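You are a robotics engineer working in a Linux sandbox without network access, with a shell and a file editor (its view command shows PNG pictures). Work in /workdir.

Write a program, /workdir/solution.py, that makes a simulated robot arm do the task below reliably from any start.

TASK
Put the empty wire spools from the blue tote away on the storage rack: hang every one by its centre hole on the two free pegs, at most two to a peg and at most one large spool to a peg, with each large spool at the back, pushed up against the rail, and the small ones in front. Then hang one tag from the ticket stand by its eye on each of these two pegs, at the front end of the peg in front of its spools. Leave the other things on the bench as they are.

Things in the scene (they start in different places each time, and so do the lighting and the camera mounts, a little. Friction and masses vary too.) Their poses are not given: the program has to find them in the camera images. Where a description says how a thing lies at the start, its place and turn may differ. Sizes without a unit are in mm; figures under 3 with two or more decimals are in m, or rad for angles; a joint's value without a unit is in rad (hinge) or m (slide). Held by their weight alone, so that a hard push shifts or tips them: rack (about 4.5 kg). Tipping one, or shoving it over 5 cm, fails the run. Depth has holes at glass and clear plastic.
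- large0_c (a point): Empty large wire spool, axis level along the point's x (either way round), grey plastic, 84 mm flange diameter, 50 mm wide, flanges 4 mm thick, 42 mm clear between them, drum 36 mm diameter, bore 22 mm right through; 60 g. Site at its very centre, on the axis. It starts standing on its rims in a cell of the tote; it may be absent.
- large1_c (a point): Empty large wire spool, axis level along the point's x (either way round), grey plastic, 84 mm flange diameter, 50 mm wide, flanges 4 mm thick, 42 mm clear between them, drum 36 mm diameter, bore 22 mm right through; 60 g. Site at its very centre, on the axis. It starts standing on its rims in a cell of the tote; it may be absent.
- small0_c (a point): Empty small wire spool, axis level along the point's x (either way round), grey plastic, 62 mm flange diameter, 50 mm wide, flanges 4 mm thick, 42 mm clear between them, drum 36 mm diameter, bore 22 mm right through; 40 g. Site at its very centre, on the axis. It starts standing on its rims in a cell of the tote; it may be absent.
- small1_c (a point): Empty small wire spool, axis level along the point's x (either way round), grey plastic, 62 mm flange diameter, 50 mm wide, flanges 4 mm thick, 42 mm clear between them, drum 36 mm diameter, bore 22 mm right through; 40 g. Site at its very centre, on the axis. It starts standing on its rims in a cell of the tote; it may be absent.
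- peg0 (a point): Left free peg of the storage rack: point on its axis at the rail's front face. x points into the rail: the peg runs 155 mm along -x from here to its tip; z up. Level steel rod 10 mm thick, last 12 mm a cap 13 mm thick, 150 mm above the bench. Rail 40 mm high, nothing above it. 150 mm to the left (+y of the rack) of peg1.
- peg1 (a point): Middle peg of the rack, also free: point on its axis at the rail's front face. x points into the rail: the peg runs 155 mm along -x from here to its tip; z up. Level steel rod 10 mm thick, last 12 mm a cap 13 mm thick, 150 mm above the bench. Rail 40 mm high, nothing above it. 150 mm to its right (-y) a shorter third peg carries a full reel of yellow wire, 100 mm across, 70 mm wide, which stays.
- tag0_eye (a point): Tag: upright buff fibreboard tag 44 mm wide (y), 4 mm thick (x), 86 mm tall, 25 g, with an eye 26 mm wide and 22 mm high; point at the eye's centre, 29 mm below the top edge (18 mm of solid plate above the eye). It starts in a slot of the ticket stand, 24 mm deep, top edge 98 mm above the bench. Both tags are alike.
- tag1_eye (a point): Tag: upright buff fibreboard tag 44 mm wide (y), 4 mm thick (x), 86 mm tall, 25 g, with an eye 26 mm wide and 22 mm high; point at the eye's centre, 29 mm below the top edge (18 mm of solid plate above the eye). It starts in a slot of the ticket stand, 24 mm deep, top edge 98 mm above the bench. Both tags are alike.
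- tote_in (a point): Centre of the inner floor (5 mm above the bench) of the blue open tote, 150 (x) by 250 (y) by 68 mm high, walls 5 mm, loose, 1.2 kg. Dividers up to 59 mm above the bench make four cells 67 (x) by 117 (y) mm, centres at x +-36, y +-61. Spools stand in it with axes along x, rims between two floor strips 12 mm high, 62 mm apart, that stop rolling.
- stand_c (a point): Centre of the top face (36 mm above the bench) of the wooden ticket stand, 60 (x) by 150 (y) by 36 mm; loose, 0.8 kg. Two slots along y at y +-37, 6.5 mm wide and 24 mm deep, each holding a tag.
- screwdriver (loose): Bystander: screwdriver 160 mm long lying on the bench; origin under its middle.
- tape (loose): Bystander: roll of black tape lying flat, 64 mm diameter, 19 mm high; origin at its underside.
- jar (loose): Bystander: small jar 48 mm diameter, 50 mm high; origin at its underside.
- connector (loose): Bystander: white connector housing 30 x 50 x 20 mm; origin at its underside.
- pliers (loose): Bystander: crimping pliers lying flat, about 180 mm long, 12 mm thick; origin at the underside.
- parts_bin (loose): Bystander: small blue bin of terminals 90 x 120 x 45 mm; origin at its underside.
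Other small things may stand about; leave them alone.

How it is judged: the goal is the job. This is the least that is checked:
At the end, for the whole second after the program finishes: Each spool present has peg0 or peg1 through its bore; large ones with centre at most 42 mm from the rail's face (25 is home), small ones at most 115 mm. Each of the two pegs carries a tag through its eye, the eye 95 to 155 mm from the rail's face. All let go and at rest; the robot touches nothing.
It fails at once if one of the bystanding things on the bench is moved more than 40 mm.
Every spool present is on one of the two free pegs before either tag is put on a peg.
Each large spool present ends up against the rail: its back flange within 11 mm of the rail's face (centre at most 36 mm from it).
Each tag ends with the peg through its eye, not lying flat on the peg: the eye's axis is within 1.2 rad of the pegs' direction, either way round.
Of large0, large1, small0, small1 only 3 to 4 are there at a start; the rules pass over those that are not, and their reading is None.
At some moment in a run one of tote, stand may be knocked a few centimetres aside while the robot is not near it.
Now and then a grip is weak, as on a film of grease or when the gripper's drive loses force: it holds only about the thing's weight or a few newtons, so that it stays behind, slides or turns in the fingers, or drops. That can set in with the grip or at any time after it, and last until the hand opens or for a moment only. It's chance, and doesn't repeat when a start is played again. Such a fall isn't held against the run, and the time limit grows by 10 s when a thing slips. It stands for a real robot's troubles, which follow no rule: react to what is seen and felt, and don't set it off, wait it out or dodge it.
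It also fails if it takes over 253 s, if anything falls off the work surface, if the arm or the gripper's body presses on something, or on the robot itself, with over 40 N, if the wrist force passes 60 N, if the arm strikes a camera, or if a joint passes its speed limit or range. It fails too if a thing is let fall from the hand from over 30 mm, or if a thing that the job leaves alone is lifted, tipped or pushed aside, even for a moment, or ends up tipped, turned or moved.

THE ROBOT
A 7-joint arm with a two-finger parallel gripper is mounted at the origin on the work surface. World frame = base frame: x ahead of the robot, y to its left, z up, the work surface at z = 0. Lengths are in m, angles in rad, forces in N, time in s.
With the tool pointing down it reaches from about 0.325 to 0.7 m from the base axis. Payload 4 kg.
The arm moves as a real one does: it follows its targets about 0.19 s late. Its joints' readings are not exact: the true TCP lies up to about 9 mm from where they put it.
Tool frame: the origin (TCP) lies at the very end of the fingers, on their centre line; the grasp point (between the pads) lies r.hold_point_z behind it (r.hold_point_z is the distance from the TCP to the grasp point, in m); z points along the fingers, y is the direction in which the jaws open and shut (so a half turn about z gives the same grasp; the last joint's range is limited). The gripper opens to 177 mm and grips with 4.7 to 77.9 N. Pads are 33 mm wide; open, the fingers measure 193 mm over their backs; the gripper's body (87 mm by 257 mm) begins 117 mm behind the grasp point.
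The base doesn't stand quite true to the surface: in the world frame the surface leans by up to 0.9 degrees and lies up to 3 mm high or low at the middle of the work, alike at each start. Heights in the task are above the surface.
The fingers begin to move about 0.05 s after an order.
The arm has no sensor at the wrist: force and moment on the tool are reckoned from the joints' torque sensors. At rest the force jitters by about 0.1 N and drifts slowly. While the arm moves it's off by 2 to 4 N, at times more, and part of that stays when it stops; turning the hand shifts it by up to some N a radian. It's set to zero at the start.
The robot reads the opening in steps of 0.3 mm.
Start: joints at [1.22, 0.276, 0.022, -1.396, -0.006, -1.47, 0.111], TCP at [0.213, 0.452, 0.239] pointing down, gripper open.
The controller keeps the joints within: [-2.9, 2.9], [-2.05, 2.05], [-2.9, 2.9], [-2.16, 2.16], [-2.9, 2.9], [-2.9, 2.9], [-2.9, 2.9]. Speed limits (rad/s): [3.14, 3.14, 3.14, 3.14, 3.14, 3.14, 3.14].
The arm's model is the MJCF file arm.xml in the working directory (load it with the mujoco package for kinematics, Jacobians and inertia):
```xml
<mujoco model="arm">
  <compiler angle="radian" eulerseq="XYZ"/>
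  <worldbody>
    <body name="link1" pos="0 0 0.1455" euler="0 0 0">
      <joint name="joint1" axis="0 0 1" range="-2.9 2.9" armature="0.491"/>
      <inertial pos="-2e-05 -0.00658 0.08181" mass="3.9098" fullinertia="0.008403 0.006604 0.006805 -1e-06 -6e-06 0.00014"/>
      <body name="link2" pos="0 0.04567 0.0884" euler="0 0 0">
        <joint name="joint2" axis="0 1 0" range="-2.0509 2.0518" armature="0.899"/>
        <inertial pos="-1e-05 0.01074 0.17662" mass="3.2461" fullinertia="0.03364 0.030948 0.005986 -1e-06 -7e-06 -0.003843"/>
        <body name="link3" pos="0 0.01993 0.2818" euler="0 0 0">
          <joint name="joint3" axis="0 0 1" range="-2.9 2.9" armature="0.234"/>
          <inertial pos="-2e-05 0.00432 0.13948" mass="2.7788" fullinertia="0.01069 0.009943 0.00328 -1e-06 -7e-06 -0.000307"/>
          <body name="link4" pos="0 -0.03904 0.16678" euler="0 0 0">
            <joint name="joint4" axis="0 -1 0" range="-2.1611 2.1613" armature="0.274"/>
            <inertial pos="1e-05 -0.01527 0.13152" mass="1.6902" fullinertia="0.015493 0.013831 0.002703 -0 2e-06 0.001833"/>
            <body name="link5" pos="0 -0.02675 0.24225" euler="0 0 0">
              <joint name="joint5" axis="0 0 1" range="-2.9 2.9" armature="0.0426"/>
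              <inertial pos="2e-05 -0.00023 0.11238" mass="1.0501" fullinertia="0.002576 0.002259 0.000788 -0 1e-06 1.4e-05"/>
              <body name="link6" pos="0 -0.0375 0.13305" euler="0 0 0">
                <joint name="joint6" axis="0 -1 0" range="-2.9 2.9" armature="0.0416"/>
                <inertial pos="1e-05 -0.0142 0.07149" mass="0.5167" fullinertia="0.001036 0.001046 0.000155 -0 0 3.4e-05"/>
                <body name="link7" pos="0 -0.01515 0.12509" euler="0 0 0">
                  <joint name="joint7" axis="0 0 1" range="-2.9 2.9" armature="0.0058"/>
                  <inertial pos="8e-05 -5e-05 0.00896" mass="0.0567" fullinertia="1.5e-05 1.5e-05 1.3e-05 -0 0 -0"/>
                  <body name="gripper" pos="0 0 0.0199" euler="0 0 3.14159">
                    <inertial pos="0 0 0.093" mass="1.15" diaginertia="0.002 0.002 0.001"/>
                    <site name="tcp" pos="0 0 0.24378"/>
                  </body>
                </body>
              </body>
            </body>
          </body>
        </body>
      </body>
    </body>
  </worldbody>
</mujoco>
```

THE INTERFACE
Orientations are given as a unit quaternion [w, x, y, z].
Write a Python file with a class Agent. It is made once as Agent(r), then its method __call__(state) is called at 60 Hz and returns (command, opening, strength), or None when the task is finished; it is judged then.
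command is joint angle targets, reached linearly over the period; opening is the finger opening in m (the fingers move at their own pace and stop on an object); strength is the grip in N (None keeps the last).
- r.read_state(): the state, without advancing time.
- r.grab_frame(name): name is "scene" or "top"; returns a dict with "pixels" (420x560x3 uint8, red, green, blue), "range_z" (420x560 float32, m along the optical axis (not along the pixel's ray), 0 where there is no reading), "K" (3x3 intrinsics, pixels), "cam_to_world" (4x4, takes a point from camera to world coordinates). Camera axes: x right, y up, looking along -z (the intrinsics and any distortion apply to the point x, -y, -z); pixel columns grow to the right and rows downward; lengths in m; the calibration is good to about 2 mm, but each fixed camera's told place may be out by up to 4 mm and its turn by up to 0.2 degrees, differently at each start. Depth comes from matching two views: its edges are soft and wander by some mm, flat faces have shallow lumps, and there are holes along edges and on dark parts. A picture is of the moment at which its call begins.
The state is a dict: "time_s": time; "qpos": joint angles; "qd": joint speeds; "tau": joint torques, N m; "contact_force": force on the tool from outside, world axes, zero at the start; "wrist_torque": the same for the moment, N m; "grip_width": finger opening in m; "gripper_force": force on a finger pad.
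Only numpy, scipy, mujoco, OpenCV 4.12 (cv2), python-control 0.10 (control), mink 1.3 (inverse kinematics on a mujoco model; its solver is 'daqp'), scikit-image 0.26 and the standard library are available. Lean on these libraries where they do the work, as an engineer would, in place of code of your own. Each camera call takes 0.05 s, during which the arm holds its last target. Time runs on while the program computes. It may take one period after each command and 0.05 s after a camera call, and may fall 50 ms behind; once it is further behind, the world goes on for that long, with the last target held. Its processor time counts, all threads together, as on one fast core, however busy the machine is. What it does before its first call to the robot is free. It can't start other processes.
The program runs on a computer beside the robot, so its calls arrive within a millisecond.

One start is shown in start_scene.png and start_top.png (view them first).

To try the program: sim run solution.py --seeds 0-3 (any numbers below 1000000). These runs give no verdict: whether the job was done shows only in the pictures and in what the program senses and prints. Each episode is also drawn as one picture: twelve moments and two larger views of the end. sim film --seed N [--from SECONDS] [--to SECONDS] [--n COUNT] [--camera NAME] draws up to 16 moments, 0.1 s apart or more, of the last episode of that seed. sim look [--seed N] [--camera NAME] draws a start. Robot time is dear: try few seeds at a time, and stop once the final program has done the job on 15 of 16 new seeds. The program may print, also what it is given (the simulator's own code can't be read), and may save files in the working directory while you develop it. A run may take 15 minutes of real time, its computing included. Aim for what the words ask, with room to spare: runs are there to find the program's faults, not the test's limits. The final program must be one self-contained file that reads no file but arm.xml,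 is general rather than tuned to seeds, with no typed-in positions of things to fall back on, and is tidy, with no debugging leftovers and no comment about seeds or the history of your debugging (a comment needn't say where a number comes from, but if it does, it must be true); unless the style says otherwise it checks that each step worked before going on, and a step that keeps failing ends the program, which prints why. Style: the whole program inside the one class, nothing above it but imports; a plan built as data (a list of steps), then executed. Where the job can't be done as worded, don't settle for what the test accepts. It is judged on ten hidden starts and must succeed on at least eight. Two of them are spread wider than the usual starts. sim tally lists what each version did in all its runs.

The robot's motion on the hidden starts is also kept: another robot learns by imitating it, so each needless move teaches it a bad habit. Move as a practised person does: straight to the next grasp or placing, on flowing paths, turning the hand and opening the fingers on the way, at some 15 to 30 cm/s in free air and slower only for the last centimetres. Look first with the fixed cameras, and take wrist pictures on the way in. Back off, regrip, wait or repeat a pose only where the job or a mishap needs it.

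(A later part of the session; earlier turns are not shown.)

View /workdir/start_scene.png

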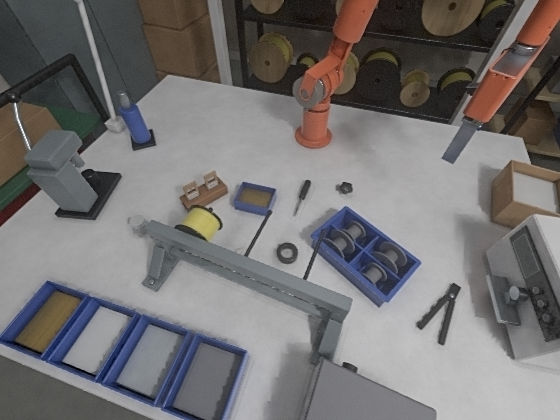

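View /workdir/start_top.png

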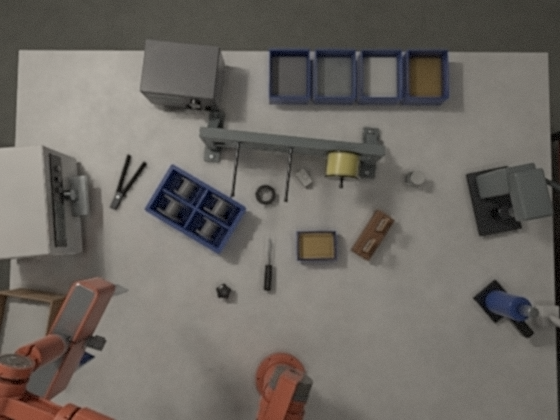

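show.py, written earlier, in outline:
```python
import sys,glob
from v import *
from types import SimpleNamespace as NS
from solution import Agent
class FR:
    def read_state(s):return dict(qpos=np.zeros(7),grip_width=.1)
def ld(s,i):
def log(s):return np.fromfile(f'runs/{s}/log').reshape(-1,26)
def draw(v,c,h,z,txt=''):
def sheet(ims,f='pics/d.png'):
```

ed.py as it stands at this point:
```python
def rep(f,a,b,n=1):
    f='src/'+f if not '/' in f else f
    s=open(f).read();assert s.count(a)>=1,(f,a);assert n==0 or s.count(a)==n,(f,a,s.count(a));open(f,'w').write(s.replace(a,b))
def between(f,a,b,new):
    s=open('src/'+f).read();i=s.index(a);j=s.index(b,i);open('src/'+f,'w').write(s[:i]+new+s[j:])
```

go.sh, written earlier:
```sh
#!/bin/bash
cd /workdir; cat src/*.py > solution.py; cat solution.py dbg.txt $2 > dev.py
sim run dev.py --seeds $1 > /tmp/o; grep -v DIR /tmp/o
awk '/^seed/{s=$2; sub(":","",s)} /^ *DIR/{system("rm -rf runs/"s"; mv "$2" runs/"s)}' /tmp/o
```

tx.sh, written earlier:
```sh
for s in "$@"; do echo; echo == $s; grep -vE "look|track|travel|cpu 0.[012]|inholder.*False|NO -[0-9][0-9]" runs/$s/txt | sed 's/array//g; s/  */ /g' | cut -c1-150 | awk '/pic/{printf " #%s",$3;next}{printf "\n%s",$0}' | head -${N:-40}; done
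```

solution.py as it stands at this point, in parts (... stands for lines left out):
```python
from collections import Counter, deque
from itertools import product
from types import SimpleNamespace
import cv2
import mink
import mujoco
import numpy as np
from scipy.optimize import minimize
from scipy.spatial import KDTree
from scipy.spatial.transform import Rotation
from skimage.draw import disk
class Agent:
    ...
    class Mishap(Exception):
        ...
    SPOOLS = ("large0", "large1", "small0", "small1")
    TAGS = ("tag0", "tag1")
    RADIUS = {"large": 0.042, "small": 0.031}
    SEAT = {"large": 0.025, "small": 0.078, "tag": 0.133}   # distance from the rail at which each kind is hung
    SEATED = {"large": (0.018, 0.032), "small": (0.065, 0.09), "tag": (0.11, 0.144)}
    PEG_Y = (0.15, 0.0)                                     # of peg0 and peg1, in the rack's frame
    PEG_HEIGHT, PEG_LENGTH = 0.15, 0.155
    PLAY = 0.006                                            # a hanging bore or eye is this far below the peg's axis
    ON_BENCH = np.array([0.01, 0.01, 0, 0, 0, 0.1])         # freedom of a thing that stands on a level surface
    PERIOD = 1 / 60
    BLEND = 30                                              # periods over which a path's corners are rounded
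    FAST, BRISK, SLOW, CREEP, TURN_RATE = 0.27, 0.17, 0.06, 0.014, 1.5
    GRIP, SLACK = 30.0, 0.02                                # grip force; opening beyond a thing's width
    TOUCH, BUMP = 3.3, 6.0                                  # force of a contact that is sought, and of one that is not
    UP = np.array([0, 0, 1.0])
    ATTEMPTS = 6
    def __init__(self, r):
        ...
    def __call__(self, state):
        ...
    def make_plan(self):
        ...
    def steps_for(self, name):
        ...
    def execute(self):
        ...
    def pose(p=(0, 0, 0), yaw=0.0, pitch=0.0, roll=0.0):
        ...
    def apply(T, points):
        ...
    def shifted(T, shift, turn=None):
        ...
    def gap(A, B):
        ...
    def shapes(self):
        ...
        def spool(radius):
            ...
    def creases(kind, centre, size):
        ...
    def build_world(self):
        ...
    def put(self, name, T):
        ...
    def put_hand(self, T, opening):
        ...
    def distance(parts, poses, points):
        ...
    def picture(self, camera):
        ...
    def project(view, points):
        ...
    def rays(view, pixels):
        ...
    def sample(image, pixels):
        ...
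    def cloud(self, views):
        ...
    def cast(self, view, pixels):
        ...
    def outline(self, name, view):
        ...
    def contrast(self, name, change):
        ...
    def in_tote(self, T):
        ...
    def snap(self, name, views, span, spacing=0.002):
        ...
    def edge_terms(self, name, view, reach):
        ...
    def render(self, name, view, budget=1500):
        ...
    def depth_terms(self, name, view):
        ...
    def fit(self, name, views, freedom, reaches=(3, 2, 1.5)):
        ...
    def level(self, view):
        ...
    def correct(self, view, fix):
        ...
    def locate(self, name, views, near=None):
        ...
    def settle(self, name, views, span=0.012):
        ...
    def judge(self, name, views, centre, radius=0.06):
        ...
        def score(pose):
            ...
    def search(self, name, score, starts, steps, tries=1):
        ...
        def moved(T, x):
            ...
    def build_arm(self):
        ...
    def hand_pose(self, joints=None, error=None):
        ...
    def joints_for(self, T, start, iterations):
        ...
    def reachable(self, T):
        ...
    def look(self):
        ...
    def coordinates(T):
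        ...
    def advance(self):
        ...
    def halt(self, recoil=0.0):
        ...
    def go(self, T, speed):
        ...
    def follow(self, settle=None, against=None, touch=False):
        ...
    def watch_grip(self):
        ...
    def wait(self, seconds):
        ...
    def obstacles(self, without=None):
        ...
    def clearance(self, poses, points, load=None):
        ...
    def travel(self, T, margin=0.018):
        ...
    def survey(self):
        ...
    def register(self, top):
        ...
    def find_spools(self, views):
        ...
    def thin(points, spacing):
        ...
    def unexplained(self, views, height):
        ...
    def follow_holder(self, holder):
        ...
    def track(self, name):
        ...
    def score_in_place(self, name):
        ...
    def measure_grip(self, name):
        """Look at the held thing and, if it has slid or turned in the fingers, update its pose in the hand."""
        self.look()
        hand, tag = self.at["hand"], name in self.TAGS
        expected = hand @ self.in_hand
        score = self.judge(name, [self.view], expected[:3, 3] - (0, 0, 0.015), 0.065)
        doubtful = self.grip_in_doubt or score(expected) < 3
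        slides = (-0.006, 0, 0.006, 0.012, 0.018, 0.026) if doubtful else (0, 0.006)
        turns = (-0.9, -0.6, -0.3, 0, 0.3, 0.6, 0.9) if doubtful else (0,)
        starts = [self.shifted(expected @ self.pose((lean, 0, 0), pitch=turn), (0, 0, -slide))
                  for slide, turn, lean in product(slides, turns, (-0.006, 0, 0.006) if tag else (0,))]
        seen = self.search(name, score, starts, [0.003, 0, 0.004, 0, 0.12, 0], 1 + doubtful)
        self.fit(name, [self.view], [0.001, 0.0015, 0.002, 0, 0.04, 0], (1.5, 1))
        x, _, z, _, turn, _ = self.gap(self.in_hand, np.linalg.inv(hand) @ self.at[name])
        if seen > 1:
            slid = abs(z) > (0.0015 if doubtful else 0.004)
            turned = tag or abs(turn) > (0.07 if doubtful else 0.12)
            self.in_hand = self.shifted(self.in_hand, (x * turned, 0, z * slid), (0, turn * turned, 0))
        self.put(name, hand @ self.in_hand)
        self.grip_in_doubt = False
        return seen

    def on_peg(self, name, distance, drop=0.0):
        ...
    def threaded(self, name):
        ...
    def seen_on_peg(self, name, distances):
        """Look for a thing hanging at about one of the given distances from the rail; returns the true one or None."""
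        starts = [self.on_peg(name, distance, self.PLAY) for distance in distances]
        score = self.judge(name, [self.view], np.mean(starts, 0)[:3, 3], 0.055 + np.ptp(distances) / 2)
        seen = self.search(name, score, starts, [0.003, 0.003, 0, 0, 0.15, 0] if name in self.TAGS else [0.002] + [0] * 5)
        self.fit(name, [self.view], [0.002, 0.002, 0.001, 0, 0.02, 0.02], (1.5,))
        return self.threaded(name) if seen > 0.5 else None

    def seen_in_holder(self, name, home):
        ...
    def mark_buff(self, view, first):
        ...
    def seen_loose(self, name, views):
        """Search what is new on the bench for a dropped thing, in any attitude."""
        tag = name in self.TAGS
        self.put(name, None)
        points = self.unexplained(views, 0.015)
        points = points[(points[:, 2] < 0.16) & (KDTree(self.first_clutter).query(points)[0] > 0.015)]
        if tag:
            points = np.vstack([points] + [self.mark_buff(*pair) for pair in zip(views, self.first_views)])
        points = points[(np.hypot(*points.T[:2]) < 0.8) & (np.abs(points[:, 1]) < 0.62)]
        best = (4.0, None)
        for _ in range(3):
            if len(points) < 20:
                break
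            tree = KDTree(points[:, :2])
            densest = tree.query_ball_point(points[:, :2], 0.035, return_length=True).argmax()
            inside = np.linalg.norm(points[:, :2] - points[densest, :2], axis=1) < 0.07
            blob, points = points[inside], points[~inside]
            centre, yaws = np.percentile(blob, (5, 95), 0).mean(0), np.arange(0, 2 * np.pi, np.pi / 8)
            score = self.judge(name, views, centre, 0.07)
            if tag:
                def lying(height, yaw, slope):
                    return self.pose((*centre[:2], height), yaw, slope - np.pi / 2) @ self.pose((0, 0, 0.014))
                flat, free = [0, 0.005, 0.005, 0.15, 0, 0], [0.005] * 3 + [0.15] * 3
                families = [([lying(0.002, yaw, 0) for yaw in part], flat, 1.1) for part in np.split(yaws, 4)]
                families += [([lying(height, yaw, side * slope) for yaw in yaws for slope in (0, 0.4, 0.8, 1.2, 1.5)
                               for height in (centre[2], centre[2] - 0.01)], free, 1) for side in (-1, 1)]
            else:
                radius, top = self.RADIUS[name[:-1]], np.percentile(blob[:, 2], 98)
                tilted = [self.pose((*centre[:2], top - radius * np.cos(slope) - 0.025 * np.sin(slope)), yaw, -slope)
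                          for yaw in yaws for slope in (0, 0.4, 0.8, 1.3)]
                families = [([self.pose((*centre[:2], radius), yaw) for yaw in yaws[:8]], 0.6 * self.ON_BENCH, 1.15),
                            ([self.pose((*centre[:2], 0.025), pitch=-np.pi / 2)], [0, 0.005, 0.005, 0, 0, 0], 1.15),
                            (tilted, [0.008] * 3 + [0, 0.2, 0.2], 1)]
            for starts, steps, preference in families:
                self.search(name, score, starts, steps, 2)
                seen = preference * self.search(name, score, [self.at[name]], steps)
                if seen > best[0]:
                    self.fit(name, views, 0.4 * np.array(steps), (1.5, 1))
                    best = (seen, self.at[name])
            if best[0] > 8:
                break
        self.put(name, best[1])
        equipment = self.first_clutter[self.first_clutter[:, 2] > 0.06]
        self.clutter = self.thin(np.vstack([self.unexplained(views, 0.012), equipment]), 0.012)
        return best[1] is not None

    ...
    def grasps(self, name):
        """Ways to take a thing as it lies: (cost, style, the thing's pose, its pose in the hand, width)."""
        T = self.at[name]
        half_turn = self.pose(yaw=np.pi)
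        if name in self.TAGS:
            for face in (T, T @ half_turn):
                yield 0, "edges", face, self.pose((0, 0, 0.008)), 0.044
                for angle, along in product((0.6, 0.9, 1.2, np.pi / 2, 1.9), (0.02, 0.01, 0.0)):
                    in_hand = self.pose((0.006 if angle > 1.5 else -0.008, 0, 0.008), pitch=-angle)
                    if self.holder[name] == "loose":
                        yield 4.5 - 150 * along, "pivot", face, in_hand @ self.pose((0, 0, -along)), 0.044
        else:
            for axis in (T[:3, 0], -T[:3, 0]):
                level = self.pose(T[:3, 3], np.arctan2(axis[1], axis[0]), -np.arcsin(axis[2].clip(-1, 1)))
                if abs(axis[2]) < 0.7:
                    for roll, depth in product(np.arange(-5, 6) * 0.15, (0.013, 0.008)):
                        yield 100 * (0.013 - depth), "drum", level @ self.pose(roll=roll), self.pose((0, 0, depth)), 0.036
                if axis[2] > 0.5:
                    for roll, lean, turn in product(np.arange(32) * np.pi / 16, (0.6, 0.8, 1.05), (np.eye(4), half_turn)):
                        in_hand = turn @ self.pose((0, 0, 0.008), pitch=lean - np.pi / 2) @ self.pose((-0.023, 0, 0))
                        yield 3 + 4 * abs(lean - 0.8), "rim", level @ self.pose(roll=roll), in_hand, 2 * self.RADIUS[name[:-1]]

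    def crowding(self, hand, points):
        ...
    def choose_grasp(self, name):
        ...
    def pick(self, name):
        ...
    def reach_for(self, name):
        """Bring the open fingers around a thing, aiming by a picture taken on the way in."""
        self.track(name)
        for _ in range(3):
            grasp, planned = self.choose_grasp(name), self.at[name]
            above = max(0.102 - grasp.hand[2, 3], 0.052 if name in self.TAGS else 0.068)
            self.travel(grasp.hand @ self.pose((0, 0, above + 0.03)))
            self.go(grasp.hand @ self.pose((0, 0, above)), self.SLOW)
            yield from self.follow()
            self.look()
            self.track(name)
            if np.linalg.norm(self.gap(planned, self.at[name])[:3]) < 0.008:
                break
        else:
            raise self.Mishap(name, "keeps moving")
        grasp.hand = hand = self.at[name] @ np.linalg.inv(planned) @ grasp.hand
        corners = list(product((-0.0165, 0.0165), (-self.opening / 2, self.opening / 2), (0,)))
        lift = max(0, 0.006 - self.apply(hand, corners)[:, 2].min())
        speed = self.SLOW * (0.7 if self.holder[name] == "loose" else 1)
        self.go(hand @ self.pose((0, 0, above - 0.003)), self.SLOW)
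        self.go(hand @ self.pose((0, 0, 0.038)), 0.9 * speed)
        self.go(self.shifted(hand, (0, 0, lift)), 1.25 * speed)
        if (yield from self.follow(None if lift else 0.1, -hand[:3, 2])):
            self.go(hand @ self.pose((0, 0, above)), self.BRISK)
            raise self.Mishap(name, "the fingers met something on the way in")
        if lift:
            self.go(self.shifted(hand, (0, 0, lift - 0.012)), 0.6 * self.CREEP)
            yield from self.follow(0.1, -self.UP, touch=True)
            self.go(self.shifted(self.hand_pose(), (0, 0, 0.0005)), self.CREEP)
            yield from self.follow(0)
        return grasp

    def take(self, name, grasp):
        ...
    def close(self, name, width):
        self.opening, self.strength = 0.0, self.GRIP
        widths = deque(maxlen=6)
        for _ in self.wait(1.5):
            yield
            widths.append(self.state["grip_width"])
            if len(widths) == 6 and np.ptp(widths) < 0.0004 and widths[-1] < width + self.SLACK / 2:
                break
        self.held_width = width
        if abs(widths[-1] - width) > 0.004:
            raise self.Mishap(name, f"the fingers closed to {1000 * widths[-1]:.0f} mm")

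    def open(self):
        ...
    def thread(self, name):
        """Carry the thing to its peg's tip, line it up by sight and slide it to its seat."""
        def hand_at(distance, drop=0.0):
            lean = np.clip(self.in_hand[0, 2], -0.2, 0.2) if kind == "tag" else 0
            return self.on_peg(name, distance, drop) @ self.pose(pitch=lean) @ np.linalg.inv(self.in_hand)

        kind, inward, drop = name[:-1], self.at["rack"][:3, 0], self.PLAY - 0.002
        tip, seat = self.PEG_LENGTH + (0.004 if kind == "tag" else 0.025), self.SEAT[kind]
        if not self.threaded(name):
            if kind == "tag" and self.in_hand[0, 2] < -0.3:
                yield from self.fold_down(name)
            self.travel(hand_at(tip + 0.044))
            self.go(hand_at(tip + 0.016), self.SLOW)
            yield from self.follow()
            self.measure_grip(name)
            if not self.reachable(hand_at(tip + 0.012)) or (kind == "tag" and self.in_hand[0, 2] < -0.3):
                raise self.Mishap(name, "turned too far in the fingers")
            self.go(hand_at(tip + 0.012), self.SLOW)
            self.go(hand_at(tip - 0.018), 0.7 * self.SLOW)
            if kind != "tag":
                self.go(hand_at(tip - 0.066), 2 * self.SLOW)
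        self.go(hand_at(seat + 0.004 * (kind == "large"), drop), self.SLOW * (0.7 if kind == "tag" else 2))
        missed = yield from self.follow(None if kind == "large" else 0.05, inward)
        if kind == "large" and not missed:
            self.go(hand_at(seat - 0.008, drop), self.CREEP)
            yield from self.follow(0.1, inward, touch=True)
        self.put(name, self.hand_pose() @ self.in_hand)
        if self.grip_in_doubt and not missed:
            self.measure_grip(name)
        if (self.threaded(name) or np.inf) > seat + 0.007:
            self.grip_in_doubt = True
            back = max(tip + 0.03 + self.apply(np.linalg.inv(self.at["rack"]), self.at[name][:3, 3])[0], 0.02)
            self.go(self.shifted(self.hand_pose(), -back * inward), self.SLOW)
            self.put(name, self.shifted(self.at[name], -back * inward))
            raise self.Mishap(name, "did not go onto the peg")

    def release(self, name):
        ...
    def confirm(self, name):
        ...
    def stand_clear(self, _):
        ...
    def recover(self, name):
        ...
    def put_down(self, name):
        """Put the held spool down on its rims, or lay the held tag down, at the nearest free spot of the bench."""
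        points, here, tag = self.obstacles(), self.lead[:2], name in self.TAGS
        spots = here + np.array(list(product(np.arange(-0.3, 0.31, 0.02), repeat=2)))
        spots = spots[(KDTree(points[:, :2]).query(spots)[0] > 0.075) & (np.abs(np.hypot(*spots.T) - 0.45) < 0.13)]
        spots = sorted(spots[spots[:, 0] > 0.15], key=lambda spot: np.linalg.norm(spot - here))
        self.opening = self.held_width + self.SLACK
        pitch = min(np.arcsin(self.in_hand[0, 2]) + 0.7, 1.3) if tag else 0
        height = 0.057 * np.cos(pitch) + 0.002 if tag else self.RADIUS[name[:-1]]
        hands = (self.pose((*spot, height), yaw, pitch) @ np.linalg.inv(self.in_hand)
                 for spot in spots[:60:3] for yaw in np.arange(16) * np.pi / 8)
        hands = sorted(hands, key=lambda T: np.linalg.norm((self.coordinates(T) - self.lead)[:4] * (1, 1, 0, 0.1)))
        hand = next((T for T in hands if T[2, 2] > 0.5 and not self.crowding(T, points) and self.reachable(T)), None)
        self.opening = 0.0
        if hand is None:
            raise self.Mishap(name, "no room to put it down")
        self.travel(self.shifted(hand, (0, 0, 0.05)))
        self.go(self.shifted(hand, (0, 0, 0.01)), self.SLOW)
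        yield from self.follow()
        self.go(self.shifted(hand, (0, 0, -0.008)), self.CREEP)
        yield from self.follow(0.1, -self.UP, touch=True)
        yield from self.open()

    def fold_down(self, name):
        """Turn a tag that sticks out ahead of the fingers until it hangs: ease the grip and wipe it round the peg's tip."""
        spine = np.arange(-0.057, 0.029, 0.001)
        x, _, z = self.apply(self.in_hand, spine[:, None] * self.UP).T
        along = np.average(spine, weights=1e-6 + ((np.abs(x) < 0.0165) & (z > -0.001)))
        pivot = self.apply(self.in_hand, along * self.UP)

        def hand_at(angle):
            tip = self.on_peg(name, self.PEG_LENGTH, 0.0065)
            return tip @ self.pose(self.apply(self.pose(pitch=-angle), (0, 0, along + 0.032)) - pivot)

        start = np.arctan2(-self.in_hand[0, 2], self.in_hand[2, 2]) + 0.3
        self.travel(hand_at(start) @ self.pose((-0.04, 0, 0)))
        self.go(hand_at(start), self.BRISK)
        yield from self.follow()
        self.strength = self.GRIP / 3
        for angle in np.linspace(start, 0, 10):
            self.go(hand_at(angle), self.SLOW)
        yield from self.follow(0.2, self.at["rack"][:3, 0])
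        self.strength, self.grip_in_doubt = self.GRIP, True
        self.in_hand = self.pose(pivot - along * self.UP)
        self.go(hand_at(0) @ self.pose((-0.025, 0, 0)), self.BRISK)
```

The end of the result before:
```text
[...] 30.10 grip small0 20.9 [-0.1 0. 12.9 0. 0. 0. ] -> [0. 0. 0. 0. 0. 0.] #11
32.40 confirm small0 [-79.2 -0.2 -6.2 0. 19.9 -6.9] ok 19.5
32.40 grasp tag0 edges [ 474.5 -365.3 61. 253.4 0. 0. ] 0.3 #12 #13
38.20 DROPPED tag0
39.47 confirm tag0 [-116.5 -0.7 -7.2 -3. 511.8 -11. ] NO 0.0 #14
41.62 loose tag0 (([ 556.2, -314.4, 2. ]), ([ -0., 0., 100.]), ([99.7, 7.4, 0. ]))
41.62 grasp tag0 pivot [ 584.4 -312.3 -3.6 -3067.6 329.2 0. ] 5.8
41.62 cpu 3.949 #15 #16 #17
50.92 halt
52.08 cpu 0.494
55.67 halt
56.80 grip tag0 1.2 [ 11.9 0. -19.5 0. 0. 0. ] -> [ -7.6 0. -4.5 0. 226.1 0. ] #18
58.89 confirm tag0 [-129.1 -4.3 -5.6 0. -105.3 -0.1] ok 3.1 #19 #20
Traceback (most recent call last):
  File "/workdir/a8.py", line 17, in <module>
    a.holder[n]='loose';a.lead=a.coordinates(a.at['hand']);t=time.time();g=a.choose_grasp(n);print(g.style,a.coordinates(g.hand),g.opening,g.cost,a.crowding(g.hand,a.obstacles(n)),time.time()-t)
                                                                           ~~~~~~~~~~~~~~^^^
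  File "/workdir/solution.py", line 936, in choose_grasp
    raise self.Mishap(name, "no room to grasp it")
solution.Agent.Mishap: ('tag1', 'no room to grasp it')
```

```bash
cd /workdir; python - <<'E'
from show import *
ims=[]
for s,i in((1,18),(2,22),(3,24),(5,18)):v=ld(s,i);ims.append(draw(v,a.at['hand'][:3,3],30,8))
ims+=[draw(ld(1,i),(.5,-.05,0),80,3) for i in(25,26)]+[draw(ld(5,i),(.52,.05,.15),40,6) for i in(19,20)];sheet(ims)
for s,t0,t1 in((2,50.9,52.7),(3,51.5,53.1),(2,65.8,67.9),(5,54.5,56)):
  L=log(s);i,j=np.searchsorted(L[:,0],(t0,t1));print(s,np.c_[L[:,0],L[:,1:5]*1000,L[:,7:10],L[:,10]*1000,L[:,11]][i:j:8].round(1))
E
```

View /workdir/pics/d.png

```text
2 [[   50.9   409.5    -2.6   110.6 -1307.2    -3.     -0.2    -0.3    40.7    30. ]
 [   51.    397.8    20.9   116.8 -1108.7    -3.5    -0.6     0.8    40.7    30. ]
 [   51.2   392.1    43.6   120.3  -909.8    -3.5    -0.     -0.4    40.7    30. ]
 [   51.3   390.7    64.9   120.8  -710.4    -3.     -1.5    -1.3    40.7    30. ]
 [   51.4   395.4    85.9   119.5  -512.2    -0.9    -1.8     0.7    40.7    30. ]
 [   51.6   402.5   106.4   118.1  -324.6    -2.1    -0.4    -0.4    41.6    10. ]
 [   51.7   413.9   120.1   117.1  -191.5    -3.6    -1.4    -0.4    42.4    10. ]
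 [   51.8   429.9   125.9   117.1  -129.6    -2.     -0.6    -1.4    42.4    10. ]
 [   52.    440.2   126.1   119.   -114.6    -1.2    -0.4    -0.2    42.4    10. ]
 [   52.1   442.3   124.    123.1  -114.7    -0.3    -1.2     0.2    42.4    10. ]
 [   52.2   440.9   123.6   128.4  -114.3    -0.7    -0.2    -0.6    42.4    10. ]
 [   52.4   439.9   123.2   136.5  -116.2    -0.8    -1.4    -1.8    42.7    10. ]
 [   52.5   439.7   123.5   144.9  -121.7    -1.4    -1.4    -1.1    41.6    12.1]
 [   52.6   440.4   123.7   153.2  -121.     -1.8    -0.7    -0.7    21.8     0. ]]
3 [[  51.5  457.3   99.5  139.8 -318.1   -0.4   -2.1   -1.4   39.6   30. ]
 [  51.6  458.6  102.8  152.2 -146.    -0.9   -2.6   -2.4   41.3   10. ]
 [  51.8  467.   107.   159.8  -37.4   -0.    -1.1   -1.2   42.1   10. ]
 [  51.9  480.7  108.2  163.7    5.     0.5   -2.7   -2.1   42.1   10. ]
 [  52.   492.9  109.2  168.    17.5    0.6   -1.5   -1.2   42.1   10. ]
 [  52.2  499.9  109.8  173.    21.1    0.1   -1.    -1.5   42.1   10. ]
 [  52.3  505.8  110.2  178.    22.3    0.1   -1.    -2.3   42.1   10. ]
 [  52.4  511.5  110.4  182.6   22.7   -0.5   -1.    -1.3   42.1   10. ]
 [  52.6  517.3  110.3  186.6   22.8   -1.1   -1.3   -1.7   41.8    9.9]
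 [  52.7  525.1  110.7  189.7   22.8   -1.    -2.9   -0.9   41.8    9.9]
 [  52.8  532.7  110.9  191.8   22.8   -0.9   -2.9   -1.4   41.6    9.8]
 [  53.   539.1  111.5  192.9   23.1    0.3   -2.1   -0.7   24.8    0. ]]
2 [[  65.8  446.8  123.1  162.  -115.1   -3.1   -1.    -2.5   43.    10. ]
 [  65.9  451.1  122.8  170.1 -115.4   -2.1   -0.4   -2.2   42.7   10. ]
 [  66.1  456.3  122.4  177.7 -118.1   -1.2   -0.8   -1.6   42.7   10. ]
 [  66.2  461.9  122.   182.6 -116.5   -1.6   -0.6   -0.9   42.7   10. ]
 [  66.3  468.2  121.3  186.6 -115.8   -2.    -0.9   -0.6   42.4   10. ]
 [  66.5  475.2  120.5  189.7 -115.3   -2.5   -2.    -0.2   42.4   10. ]
 [  66.6  482.6  119.7  191.9 -115.2   -2.2   -1.2   -0.1   42.4   10. ]
 [  66.7  488.8  118.9  193.1 -115.1   -2.4   -1.2   -1.    42.4   10. ]
 [  66.9  492.2  118.5  193.6 -115.    -2.9   -1.    -1.3   42.4   10. ]
 [  67.   493.3  118.4  193.9 -114.9   -2.9   -0.5   -1.1   42.4   10. ]
 [  67.1  493.6  118.4  193.9 -114.8   -3.    -0.4   -1.5   41.    30. ]
 [  67.3  493.6  118.5  193.9 -114.9   -2.8   -0.6   -1.4   40.5   30. ]
 [  67.4  492.8  118.4  193.5 -115.5   -1.7   -1.2   -1.4   40.5   30. ]
 [  67.5  484.   119.6  191.  -116.4   -2.3   -1.7   -0.1   40.5   30. ]
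 [  67.7  468.9  121.5  184.  -115.9   -1.5   -1.3   -0.9   40.5   30. ]
 [  67.8  457.5  122.9  175.  -113.6   -2.8   -0.7    0.1   40.5   30. ]]
5 [[   54.5   471.2   -59.7   184.9 -1140.2     4.1    -4.2     0.5    41.     30. ]
 [   54.6   461.7   -33.    188.7  -941.7     4.1    -4.1    -0.     41.     30. ]
 [   54.8   451.8    -6.4   192.6  -743.1     4.2    -2.3    -0.     41.     30. ]
 [   54.9   442.8    20.2   196.4  -544.5     3.6    -2.9    -1.5    41.     30. ]
 [   55.    434.3    46.6   199.6  -349.4     3.4    -3.3    -0.4    41.     30. ]
 [   55.2   428.7    68.9   196.3  -187.7     3.4    -2.6     2.3    41.     30. ]
 [   55.3   430.5    80.2   180.6   -99.7     3.5    -0.9    -0.3    41.     30. ]
 [   55.4   439.3    83.8   154.3   -68.      1.6    -1.     -0.1    41.6    10. ]
 [   55.6   452.3    84.4   131.5   -58.1     3.1    -1.4    -1.3    42.4    10. ]
 [   55.7   462.4    82.    119.    -55.7     1.3    -2.     -2.     41.3    30. ]
 [   55.8   466.2    79.7   120.9   -60.7     3.3    -2.3    -0.1    40.5    30. ]
 [   56.    457.7    82.6   123.    -53.2     1.8     0.5     0.3    40.5    30. ]]
```

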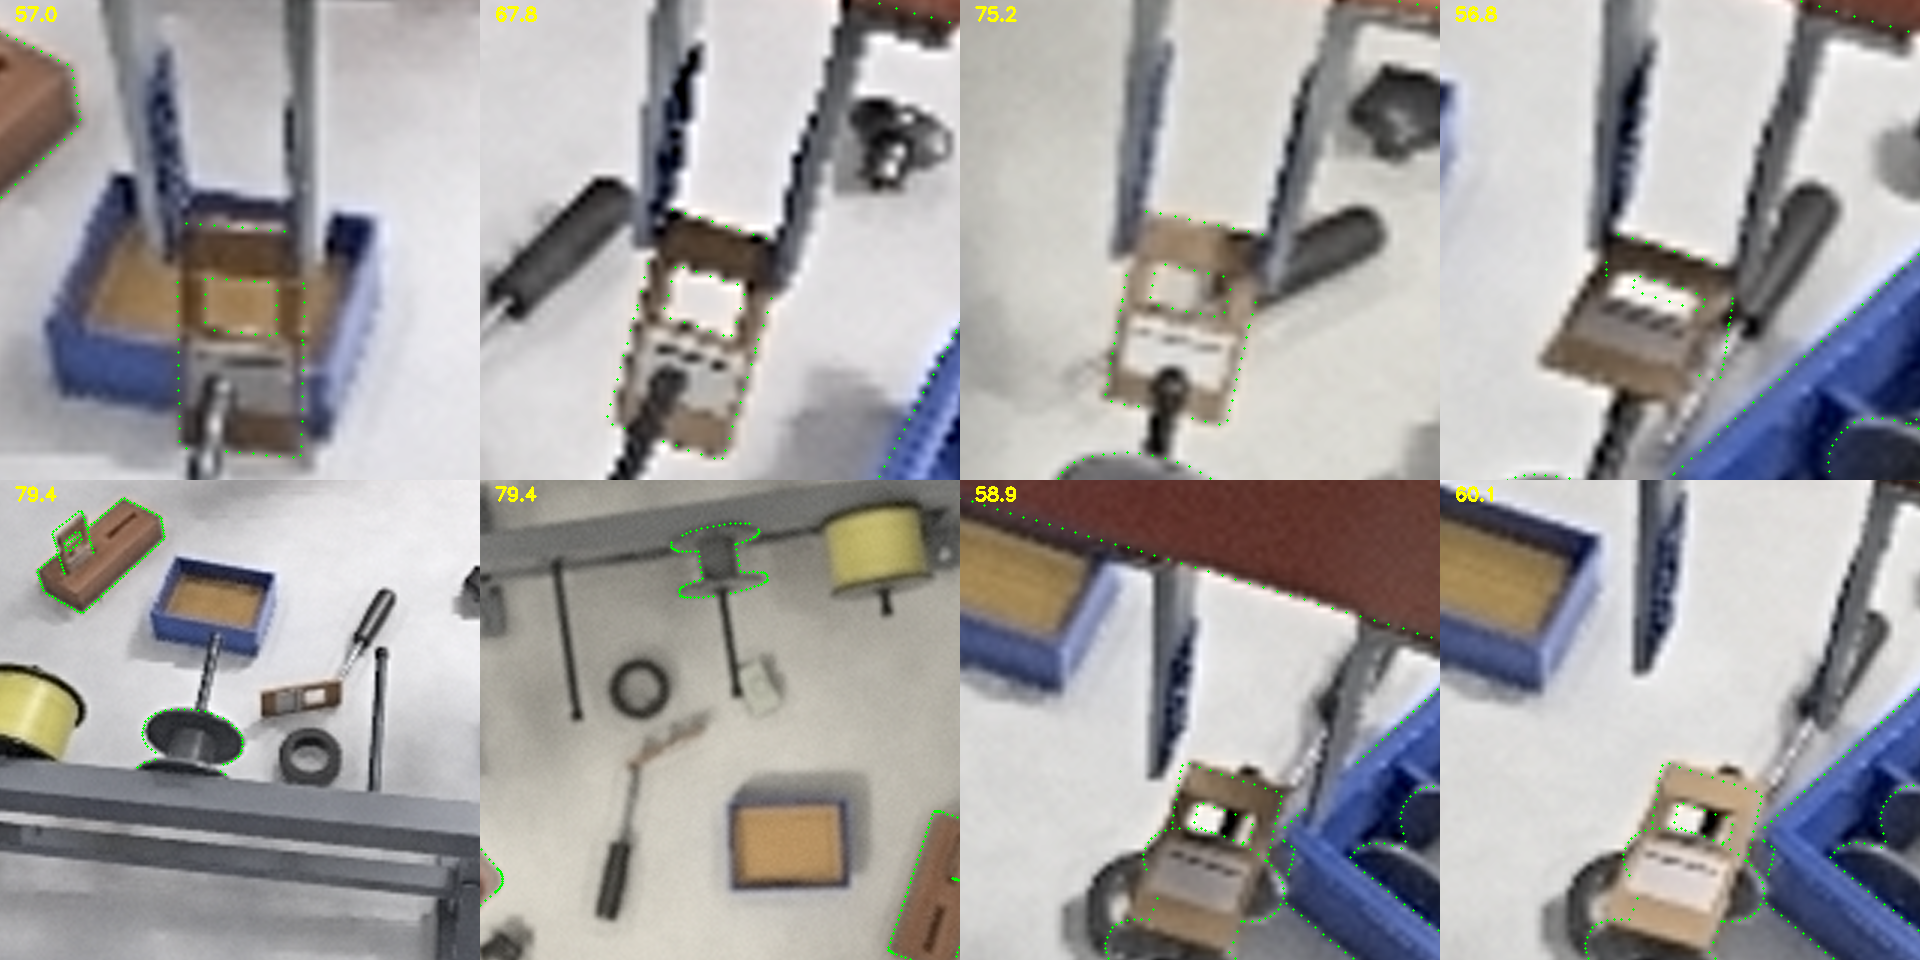

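```bash
cd /workdir; rm -rf keep/flat; cp -r runs/5 keep/flat; ln -sfn ../keep/flat runs/flat; python - <<'E'
from ed import *
f='5_act.py'
between(f,"                for angle, along in product(","        else:\n            for axis",'''                for angle, along in product((0.6, 0.9, 1.2, np.pi / 2, 1.9), (0.002, 0.01, 0.018)):
                    in_hand = self.pose((0, 0, 0.008), pitch=-angle) @ self.pose((0, 0, -along))
                    by_corners = T[2, 3] < 0.006 and angle != np.pi / 2
                    if self.holder[name] == "loose":
                        yield 1.5 + 150 * along + 6 * by_corners, "pivot", face, in_hand, 0.044
''')
rep(f,"(0, 0, along + 0.032)","(0, 0, along + 0.04)")
rep(f,"self.travel(hand_at(start) @ self.pose((-0.04, 0, 0)))","self.travel(hand_at(start) @ self.pose((-0.06, 0, 0)))")
rep(f,"np.linspace(start, 0, 10)","np.linspace(start, -0.25, 12)")
rep(f,"self.strength, self.grip_in_doubt = self.GRIP, True","self.strength, self.grip_in_doubt = self.GRIP / 2, True")
rep(f,"self.opening, self.strength = 0.0, self.GRIP\n","self.opening = 0.0\n")
rep(f,"        for _ in range(3):\n            yield from self.close","        self.strength = self.GRIP / 2 if grasp.style == \"pivot\" else self.GRIP\n        for _ in range(3):\n            yield from self.close")
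rep(f,"self.in_hand[0, 2] < -0.3","self.in_hand[0, 2] < -0.45",2)
rep(f,"            self.measure_grip(name)\n            if not self.reachable","            if self.measure_grip(name) < 4:\n                self.grip_in_doubt = True\n                raise self.Mishap(name, \"not seen clearly in the fingers\")\n            if not self.reachable")
f='4_task.py'
rep(f,"turns = (-0.9, -0.6, -0.3, 0, 0.3, 0.6, 0.9) if doubtful else (0,)","turns = (-1.4, -0.95, -0.6, -0.3, 0, 0.3, 0.6, 0.95) if doubtful else (0,)")
between(f,"        seen = self.search(name, score, starts, [0.003, 0.003, 0","        self.fit(name, [self.view], [0.002, 0.002",'''        steps = [0.002, 0, 0, 0, 0, 0]
        if name in self.TAGS:
            starts += [T @ self.pose((0, 0, self.PLAY), pitch=tilt) for T in starts for tilt in (-1.2, -0.8, 0.8, 1.2)]
            steps = [0.003, 0.003, 0, 0, 0.15, 0]
        seen = self.search(name, score, starts, steps)
''')
E
cat src/*.py > solution.py; python - <<'E'
from show import *
a.peg={'tag0':0}
for i in(19,20):
    v=ld('flat',i);v.earlier=v.buff=None;print(a.seen_on_peg('tag0',.133+np.array([-.004,0,.004])),a.gap(a.on_peg('tag0',0),a.at['tag0']))
E
sed -e 's/return s.steps_for(a)+s.steps_for(b)/return s.steps_for(b)/' drop.txt > dropt.txt
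./go.sh 1-5 dropt.txt | grep -v drawn; bash tx.sh 1 2 3 4 5
```

```text
0.12913912548894835 [-0.1292  0.0035 -0.0056 -0.0063 -0.1052 -0.0001]
0.12851832223544135 [-0.1286  0.0029 -0.0057 -0.0118 -0.1922  0.0028]
seed 1: ran (44.03 s, 8.97 s of it while the program computed)
  peaks (forces smoothed over 0.04 s; joint_speed as a share of its limit): {'wrist_N': 8.02, 'joint_speed': 0.49}
  printed:
    7.7 s: tag1: slipped out of the fingers; trying again
    24.0 s: tag1: slipped out of the fingers; trying again
    27.1 s: tag1: no room to grasp it; trying again
    31.8 s: tag1: no room to grasp it; trying again
    36.4 s: tag1: no room to grasp it; trying again
    Giving up after 6 attempts: tag1: no room to grasp it
seed 2: ran (32.52 s, 9.07 s of it while the program computed)
  peaks (forces smoothed over 0.04 s; joint_speed as a share of its limit): {'wrist_N': 2.99, 'joint_speed': 0.3}
  printed:
    8.2 s: tag0: slipped out of the fingers; trying again
    11.5 s: tag0: no room to grasp it; trying again
    15.9 s: tag0: no room to grasp it; trying again
    20.4 s: tag0: no room to grasp it; trying again
    25.0 s: tag0: no room to grasp it; trying again
    Giving up after 6 attempts: tag0: no room to grasp it
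seed 3: ran (84.67 s, 12.58 s of it while the program computed)
  peaks (forces smoothed over 0.04 s; joint_speed as a share of its limit): {'wrist_N': 17.33, 'joint_speed': 0.68}
  printed:
    7.8 s: tag0: slipped out of the fingers; trying again
    22.4 s: tag0: slipped out of the fingers; trying again
    37.8 s: tag0: slipped out of the fingers; trying again
    50.2 s: tag0: the fingers closed to 1 mm; trying again
    66.7 s: tag0: slipped out of the fingers; trying again
    Giving up after 6 attempts: tag0: slipped out of the fingers
seed 4: ran (27.85 s, 2.33 s of it while the program computed)
  peaks (forces smoothed over 0.04 s; joint_speed as a share of its limit): {'wrist_N': 9.5, 'joint_speed': 0.44}
  printed:
    7.3 s: tag1: slipped out of the fingers; trying again
    All spools and both tags are seen hanging on their pegs.
seed 5: ran (57.0 s, 8.67 s of it while the program computed)
  peaks (forces smoothed over 0.04 s; joint_speed as a share of its limit): {'wrist_N': 24.06, 'joint_speed': 0.46}
  printed:
    7.8 s: tag0: slipped out of the fingers; trying again
    17.3 s: tag0: the fingers met something on the way in; trying again
    26.9 s: tag0: the fingers met something on the way in; trying again
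    36.8 s: tag0: the fingers met something on the way in; trying again
    46.2 s: tag0: the fingers met something on the way in; trying again
    Giving up after 6 attempts: tag0: the fingers met something on the way in
5 run

== 1

0.00 halt
0.00 grasp tag1 edges [ 363. -385.4 61. 1229.9 0. 0. ] 0.7
0.00 cpu 0.948 #0 #1 #2
7.57 DROPPED tag1
9.02 confirm tag1 [-148.7 2.4 -1.1 -9. 657.2 -25.8] NO -1.5 #3
11.08 loose tag1 (([ 453.9, -227.3, 2. ]), ([ -0., -0., 100.]), ([76., 65., 0.]))
11.08 grasp tag1 pivot [ 455.4 -226. -6. -2434.6 -0. -0. ] 4.5
11.08 cpu 1.811 #4 #5 #6
18.31 halt
25.04 confirm tag1 [-148.9 2.5 -0.8 -8.1 662.8 -23. ] NO -1.3 #7
27.09 loose tag1 (([475.7, 19.9, 2. ]), ([ 0., -0., 100.]), ([-59.5, 80.4, 0. ]))
27.09 cpu 2.001 #8 #9
29.91 confirm tag1 [-148.7 3.2 -1.2 -8.3 664.2 -23.9] NO -1.5 #10
31.81 loose tag1 (([475.7, 19.8, 2. ]), ([ 0., -0., 100.]), ([-59.6, 80.3, 0. ]))
31.81 cpu 2.124 #11 #12
34.52 confirm tag1 [-152.7 2.3 2.8 10.3 711.3 29.2] NO -1.0 #13
36.43 loose tag1 (([475.8, 19.9, 2. ]), ([ -0., -0., 100.]), ([-59.4, 80.4, 0. ]))
36.43 cpu 2.215 #14 #15
38.92 confirm tag1 [-148.9 1.9 -1.1 -14. 662.6 -40.8] NO -1.6 #16
40.83 loose tag1 (([475.7, 19.9, 2. ]), ([ -0., -0., 100.]), ([-59.4, 80.5, 0. ]))
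40.83 cpu 1.709 #17 #18
== 2

0.00 halt
0.00 grasp tag0 edges [ 381.2 -362.4 61. 453. 0. 0. ] 0.6
0.00 cpu 0.998 #0 #1 #2
7.99 DROPPED tag0
9.44 confirm tag0 [-151.5 2.7 1.2 0.5 638.9 1.6] NO -2.2 #3
11.47 loose tag0 (([475., -66., 2.]), ([ -0., -0., 100.]), ([64.7, 76.2, 0. ]))
11.47 cpu 2.652 #4 #5
14.08 confirm tag0 [-151.3 2.7 1.1 0.5 637.1 1.5] NO -2.2 #6
15.93 loose tag0 (([475.1, -66. , 2. ]), ([ 0., -0., 100.]), ([64.9, 76.1, 0. ]))
15.93 cpu 1.913 #7 #8
18.53 confirm tag0 [-150.9 2.2 0.6 0. 668.8 0. ] NO -2.6 #9
20.38 loose tag0 (([474.9, -66. , 2. ]), ([ -0., -0., 100.]), ([64.2, 76.7, 0. ]))
20.38 cpu 1.876 #10 #11
23.06 confirm tag0 [-151.3 2.1 0.9 0.5 633.2 1.5] NO -2.6 #12
24.98 loose tag0 (([474.9, -66. , 2. ]), ([ -0., -0., 100.]), ([64.4, 76.5, 0. ]))
24.98 cpu 2.295 #13 #14
28.16 confirm tag0 [-151.5 2.7 1.3 0.5 638.9 1.5] NO -2.3 #15
30.09 loose tag0 (([474.8, -65.9, 2. ]), ([ -0., 0., 100.]), ([64.1, 76.7, 0. ]))
30.09 cpu 1.511 #16 #17
== 3

0.00 halt
0.00 grasp tag0 edges [ 482.2 -299.4 61. 1023.7 0. 0. ] 0.6
0.00 cpu 1.024 #0 #1 #2
7.58 DROPPED tag0
9.05 confirm tag0 [-142.5 1.4 -2.7 -0.4 612.7 -1.2] NO -2.2 #3
11.18 loose tag0 (([483.5, -35.3, 2. ]), ([ -0., -0., 100.]), ([-10.1, 99.5, 0. ]))
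11.18 grasp tag0 pivot [ 483.6 -36.2 -5.5 -1469.4 -370.8 0. ] 10.0
11.18 cpu 1.842 #4 #5 #6
18.24 halt
23.39 confirm tag0 [-143.7 3.1 -1.3 1.1 616.6 3.3] NO -2.0 #7
25.73 loose tag0 (([497. , 170.6, 2. ]), ([ 0., -0., 100.]), ([35.6, 93.4, 0. ]))
25.73 grasp tag0 pivot [ 496.7 169.8 -5.5 -1934.7 -370.8 0. ] 10.5
25.73 cpu 1.729 #8 #9 #10
33.38 halt
38.83 confirm tag0 [-147.3 0.6 -2.8 -1.5 634.1 -4.5] NO -2.1 #11
41.18 loose tag0 (([494.8, 162.6, 2. ]), ([ 0., -0., 100.]), ([42. , 90.8, 0. ]))
41.18 grasp tag0 pivot [ 494.4 161.8 -5.5 -2004. -370.8 0. ] 10.6
41.18 cpu 2.622 #12 #13 #14
49.10 halt
51.67 confirm tag0 [-143.9 3.2 -1.3 0.1 624. 0.4] NO -1.8 #15
54.07 loose tag0 (([494.6, 162.5, 2. ]), ([ -0., -0., 100.]), ([41.9, 90.8, 0. ]))
54.07 grasp tag0 pivot [ 497.6 169. -5.5 -2003. -370.8 0. ] 11.9
54.07 cpu 2.762 #16 #17 #18
62.00 halt
67.67 confirm tag0 [-142.5 0.9 -2.9 -0.5 611.4 -1.6] NO -1.9 #19
70.01 loose tag0 (([508.4, 192.6, 9.6]), ([-19.3, 13.2, 97.2]), ([ -9.3, 98.4, -15.2]))
70.01 grasp tag0 pivot [ 509.5 196.1 1.5 -1417.6 170.9 180.8] 3.7
70.01 cpu 3.429 #20 #21 #22
78.73 halt
== 4

0.00 halt
0.00 grasp tag1 edges [ 360.9 -302.8 61. -621.8 0. 0. ] 1.2
0.00 cpu 0.985 #0 #1 #2
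7.16 DROPPED tag1
8.59 confirm tag1 [-142.8 2.3 -2.1 5.7 623.1 17.8] NO -3.3 #3
10.68 loose tag1 (([ 394.2, -129.4, 2. ]), ([ -0., -0., 100.]), ([13. , 99.2, 0. ]))
10.68 grasp tag1 pivot [ 394.5 -127.4 -6. -1701.2 0. 0. ] 3.8
10.68 cpu 2.491 #4 #5 #6
17.62 halt
23.20 grip tag1 10.6 [-0.2 0. -1. 0. 0. 0. ] -> [ -11.9 0. -10.7 0. -228.3 0. ] #7
25.33 confirm tag1 [-136.5 0.6 -6.8 -0.3 163.4 -3.9] ok 4.1 #8 #9
== 5

0.00 halt
0.00 grasp tag0 edges [ 474.5 -365.4 61. 250.3 0. 0. ] 0.6
0.00 cpu 1.224 #0 #1 #2
7.63 DROPPED tag0
8.90 confirm tag0 [-139.2 9.5 -0.6 -1.8 587.9 -6. ] NO -1.7 #3
11.07 loose tag0 (([ 564.7, -394.6, 2. ]), ([ 0., 0., 100.]), ([ 18.8, -98.2, 0. ]))
11.07 grasp tag0 pivot [ 566.6 -404.4 -6. 1760.3 0. 0. ] 4.5
11.07 cpu 1.419 #4 #5 #6
17.30 halt
18.27 confirm tag0 [-139.5 7.4 -0.2 -4.6 596.3 -15. ] NO -1.9 #7
21.06 loose tag0 (([ 564.9, -394.3, 2. ]), ([ 0., 0., 100.]), ([ 20.1, -98. , 0. ]))
21.06 grasp tag0 pivot [ 567. -404.1 -6. 1773.6 -0. 0. ] 4.7
21.06 cpu 1.482 #8 #9 #10
26.92 halt
27.88 confirm tag0 [-139.2 8.7 -0.7 -2. 577.9 -6.8] NO -2.1 #11
30.72 loose tag0 (([ 564.7, -394.3, 2. ]), ([ 0., 0., 100.]), ([ 19.2, -98.1, 0. ]))
30.72 grasp tag0 pivot [ 566.7 -404.1 -6. 1763.9 0. 0. ] 4.7
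30.72 cpu 1.694 #12 #13 #14
36.80 halt
37.77 confirm tag0 [-139.4 9.2 -0.5 0.7 571. 2.3] NO -2.0 #15
40.56 loose tag0 (([ 564.8, -394.7, 2. ]), ([ -0., 0., 100.]), ([ 19.5, -98.1, 0. ]))
40.56 grasp tag0 pivot [ 566.8 -404.5 -6. 1767.3 0. 0. ] 4.7
40.56 cpu 1.421 #16 #17 #18
46.17 halt
47.13 confirm tag0 [-140. 7.3 -0. -2.1 560.5 -6.9] NO -1.8 #19
49.91 loose tag0 (([ 565. , -394.1, 2. ]), ([ -0., 0., 100.]), ([ 19.1, -98.2, 0. ]))
49.91 grasp tag0 pivot [ 565.4 -396.1 -6. 1762.7 0. 0. ] 3.5
49.91 cpu 1.526 #20 #21 #22
55.70 halt
```

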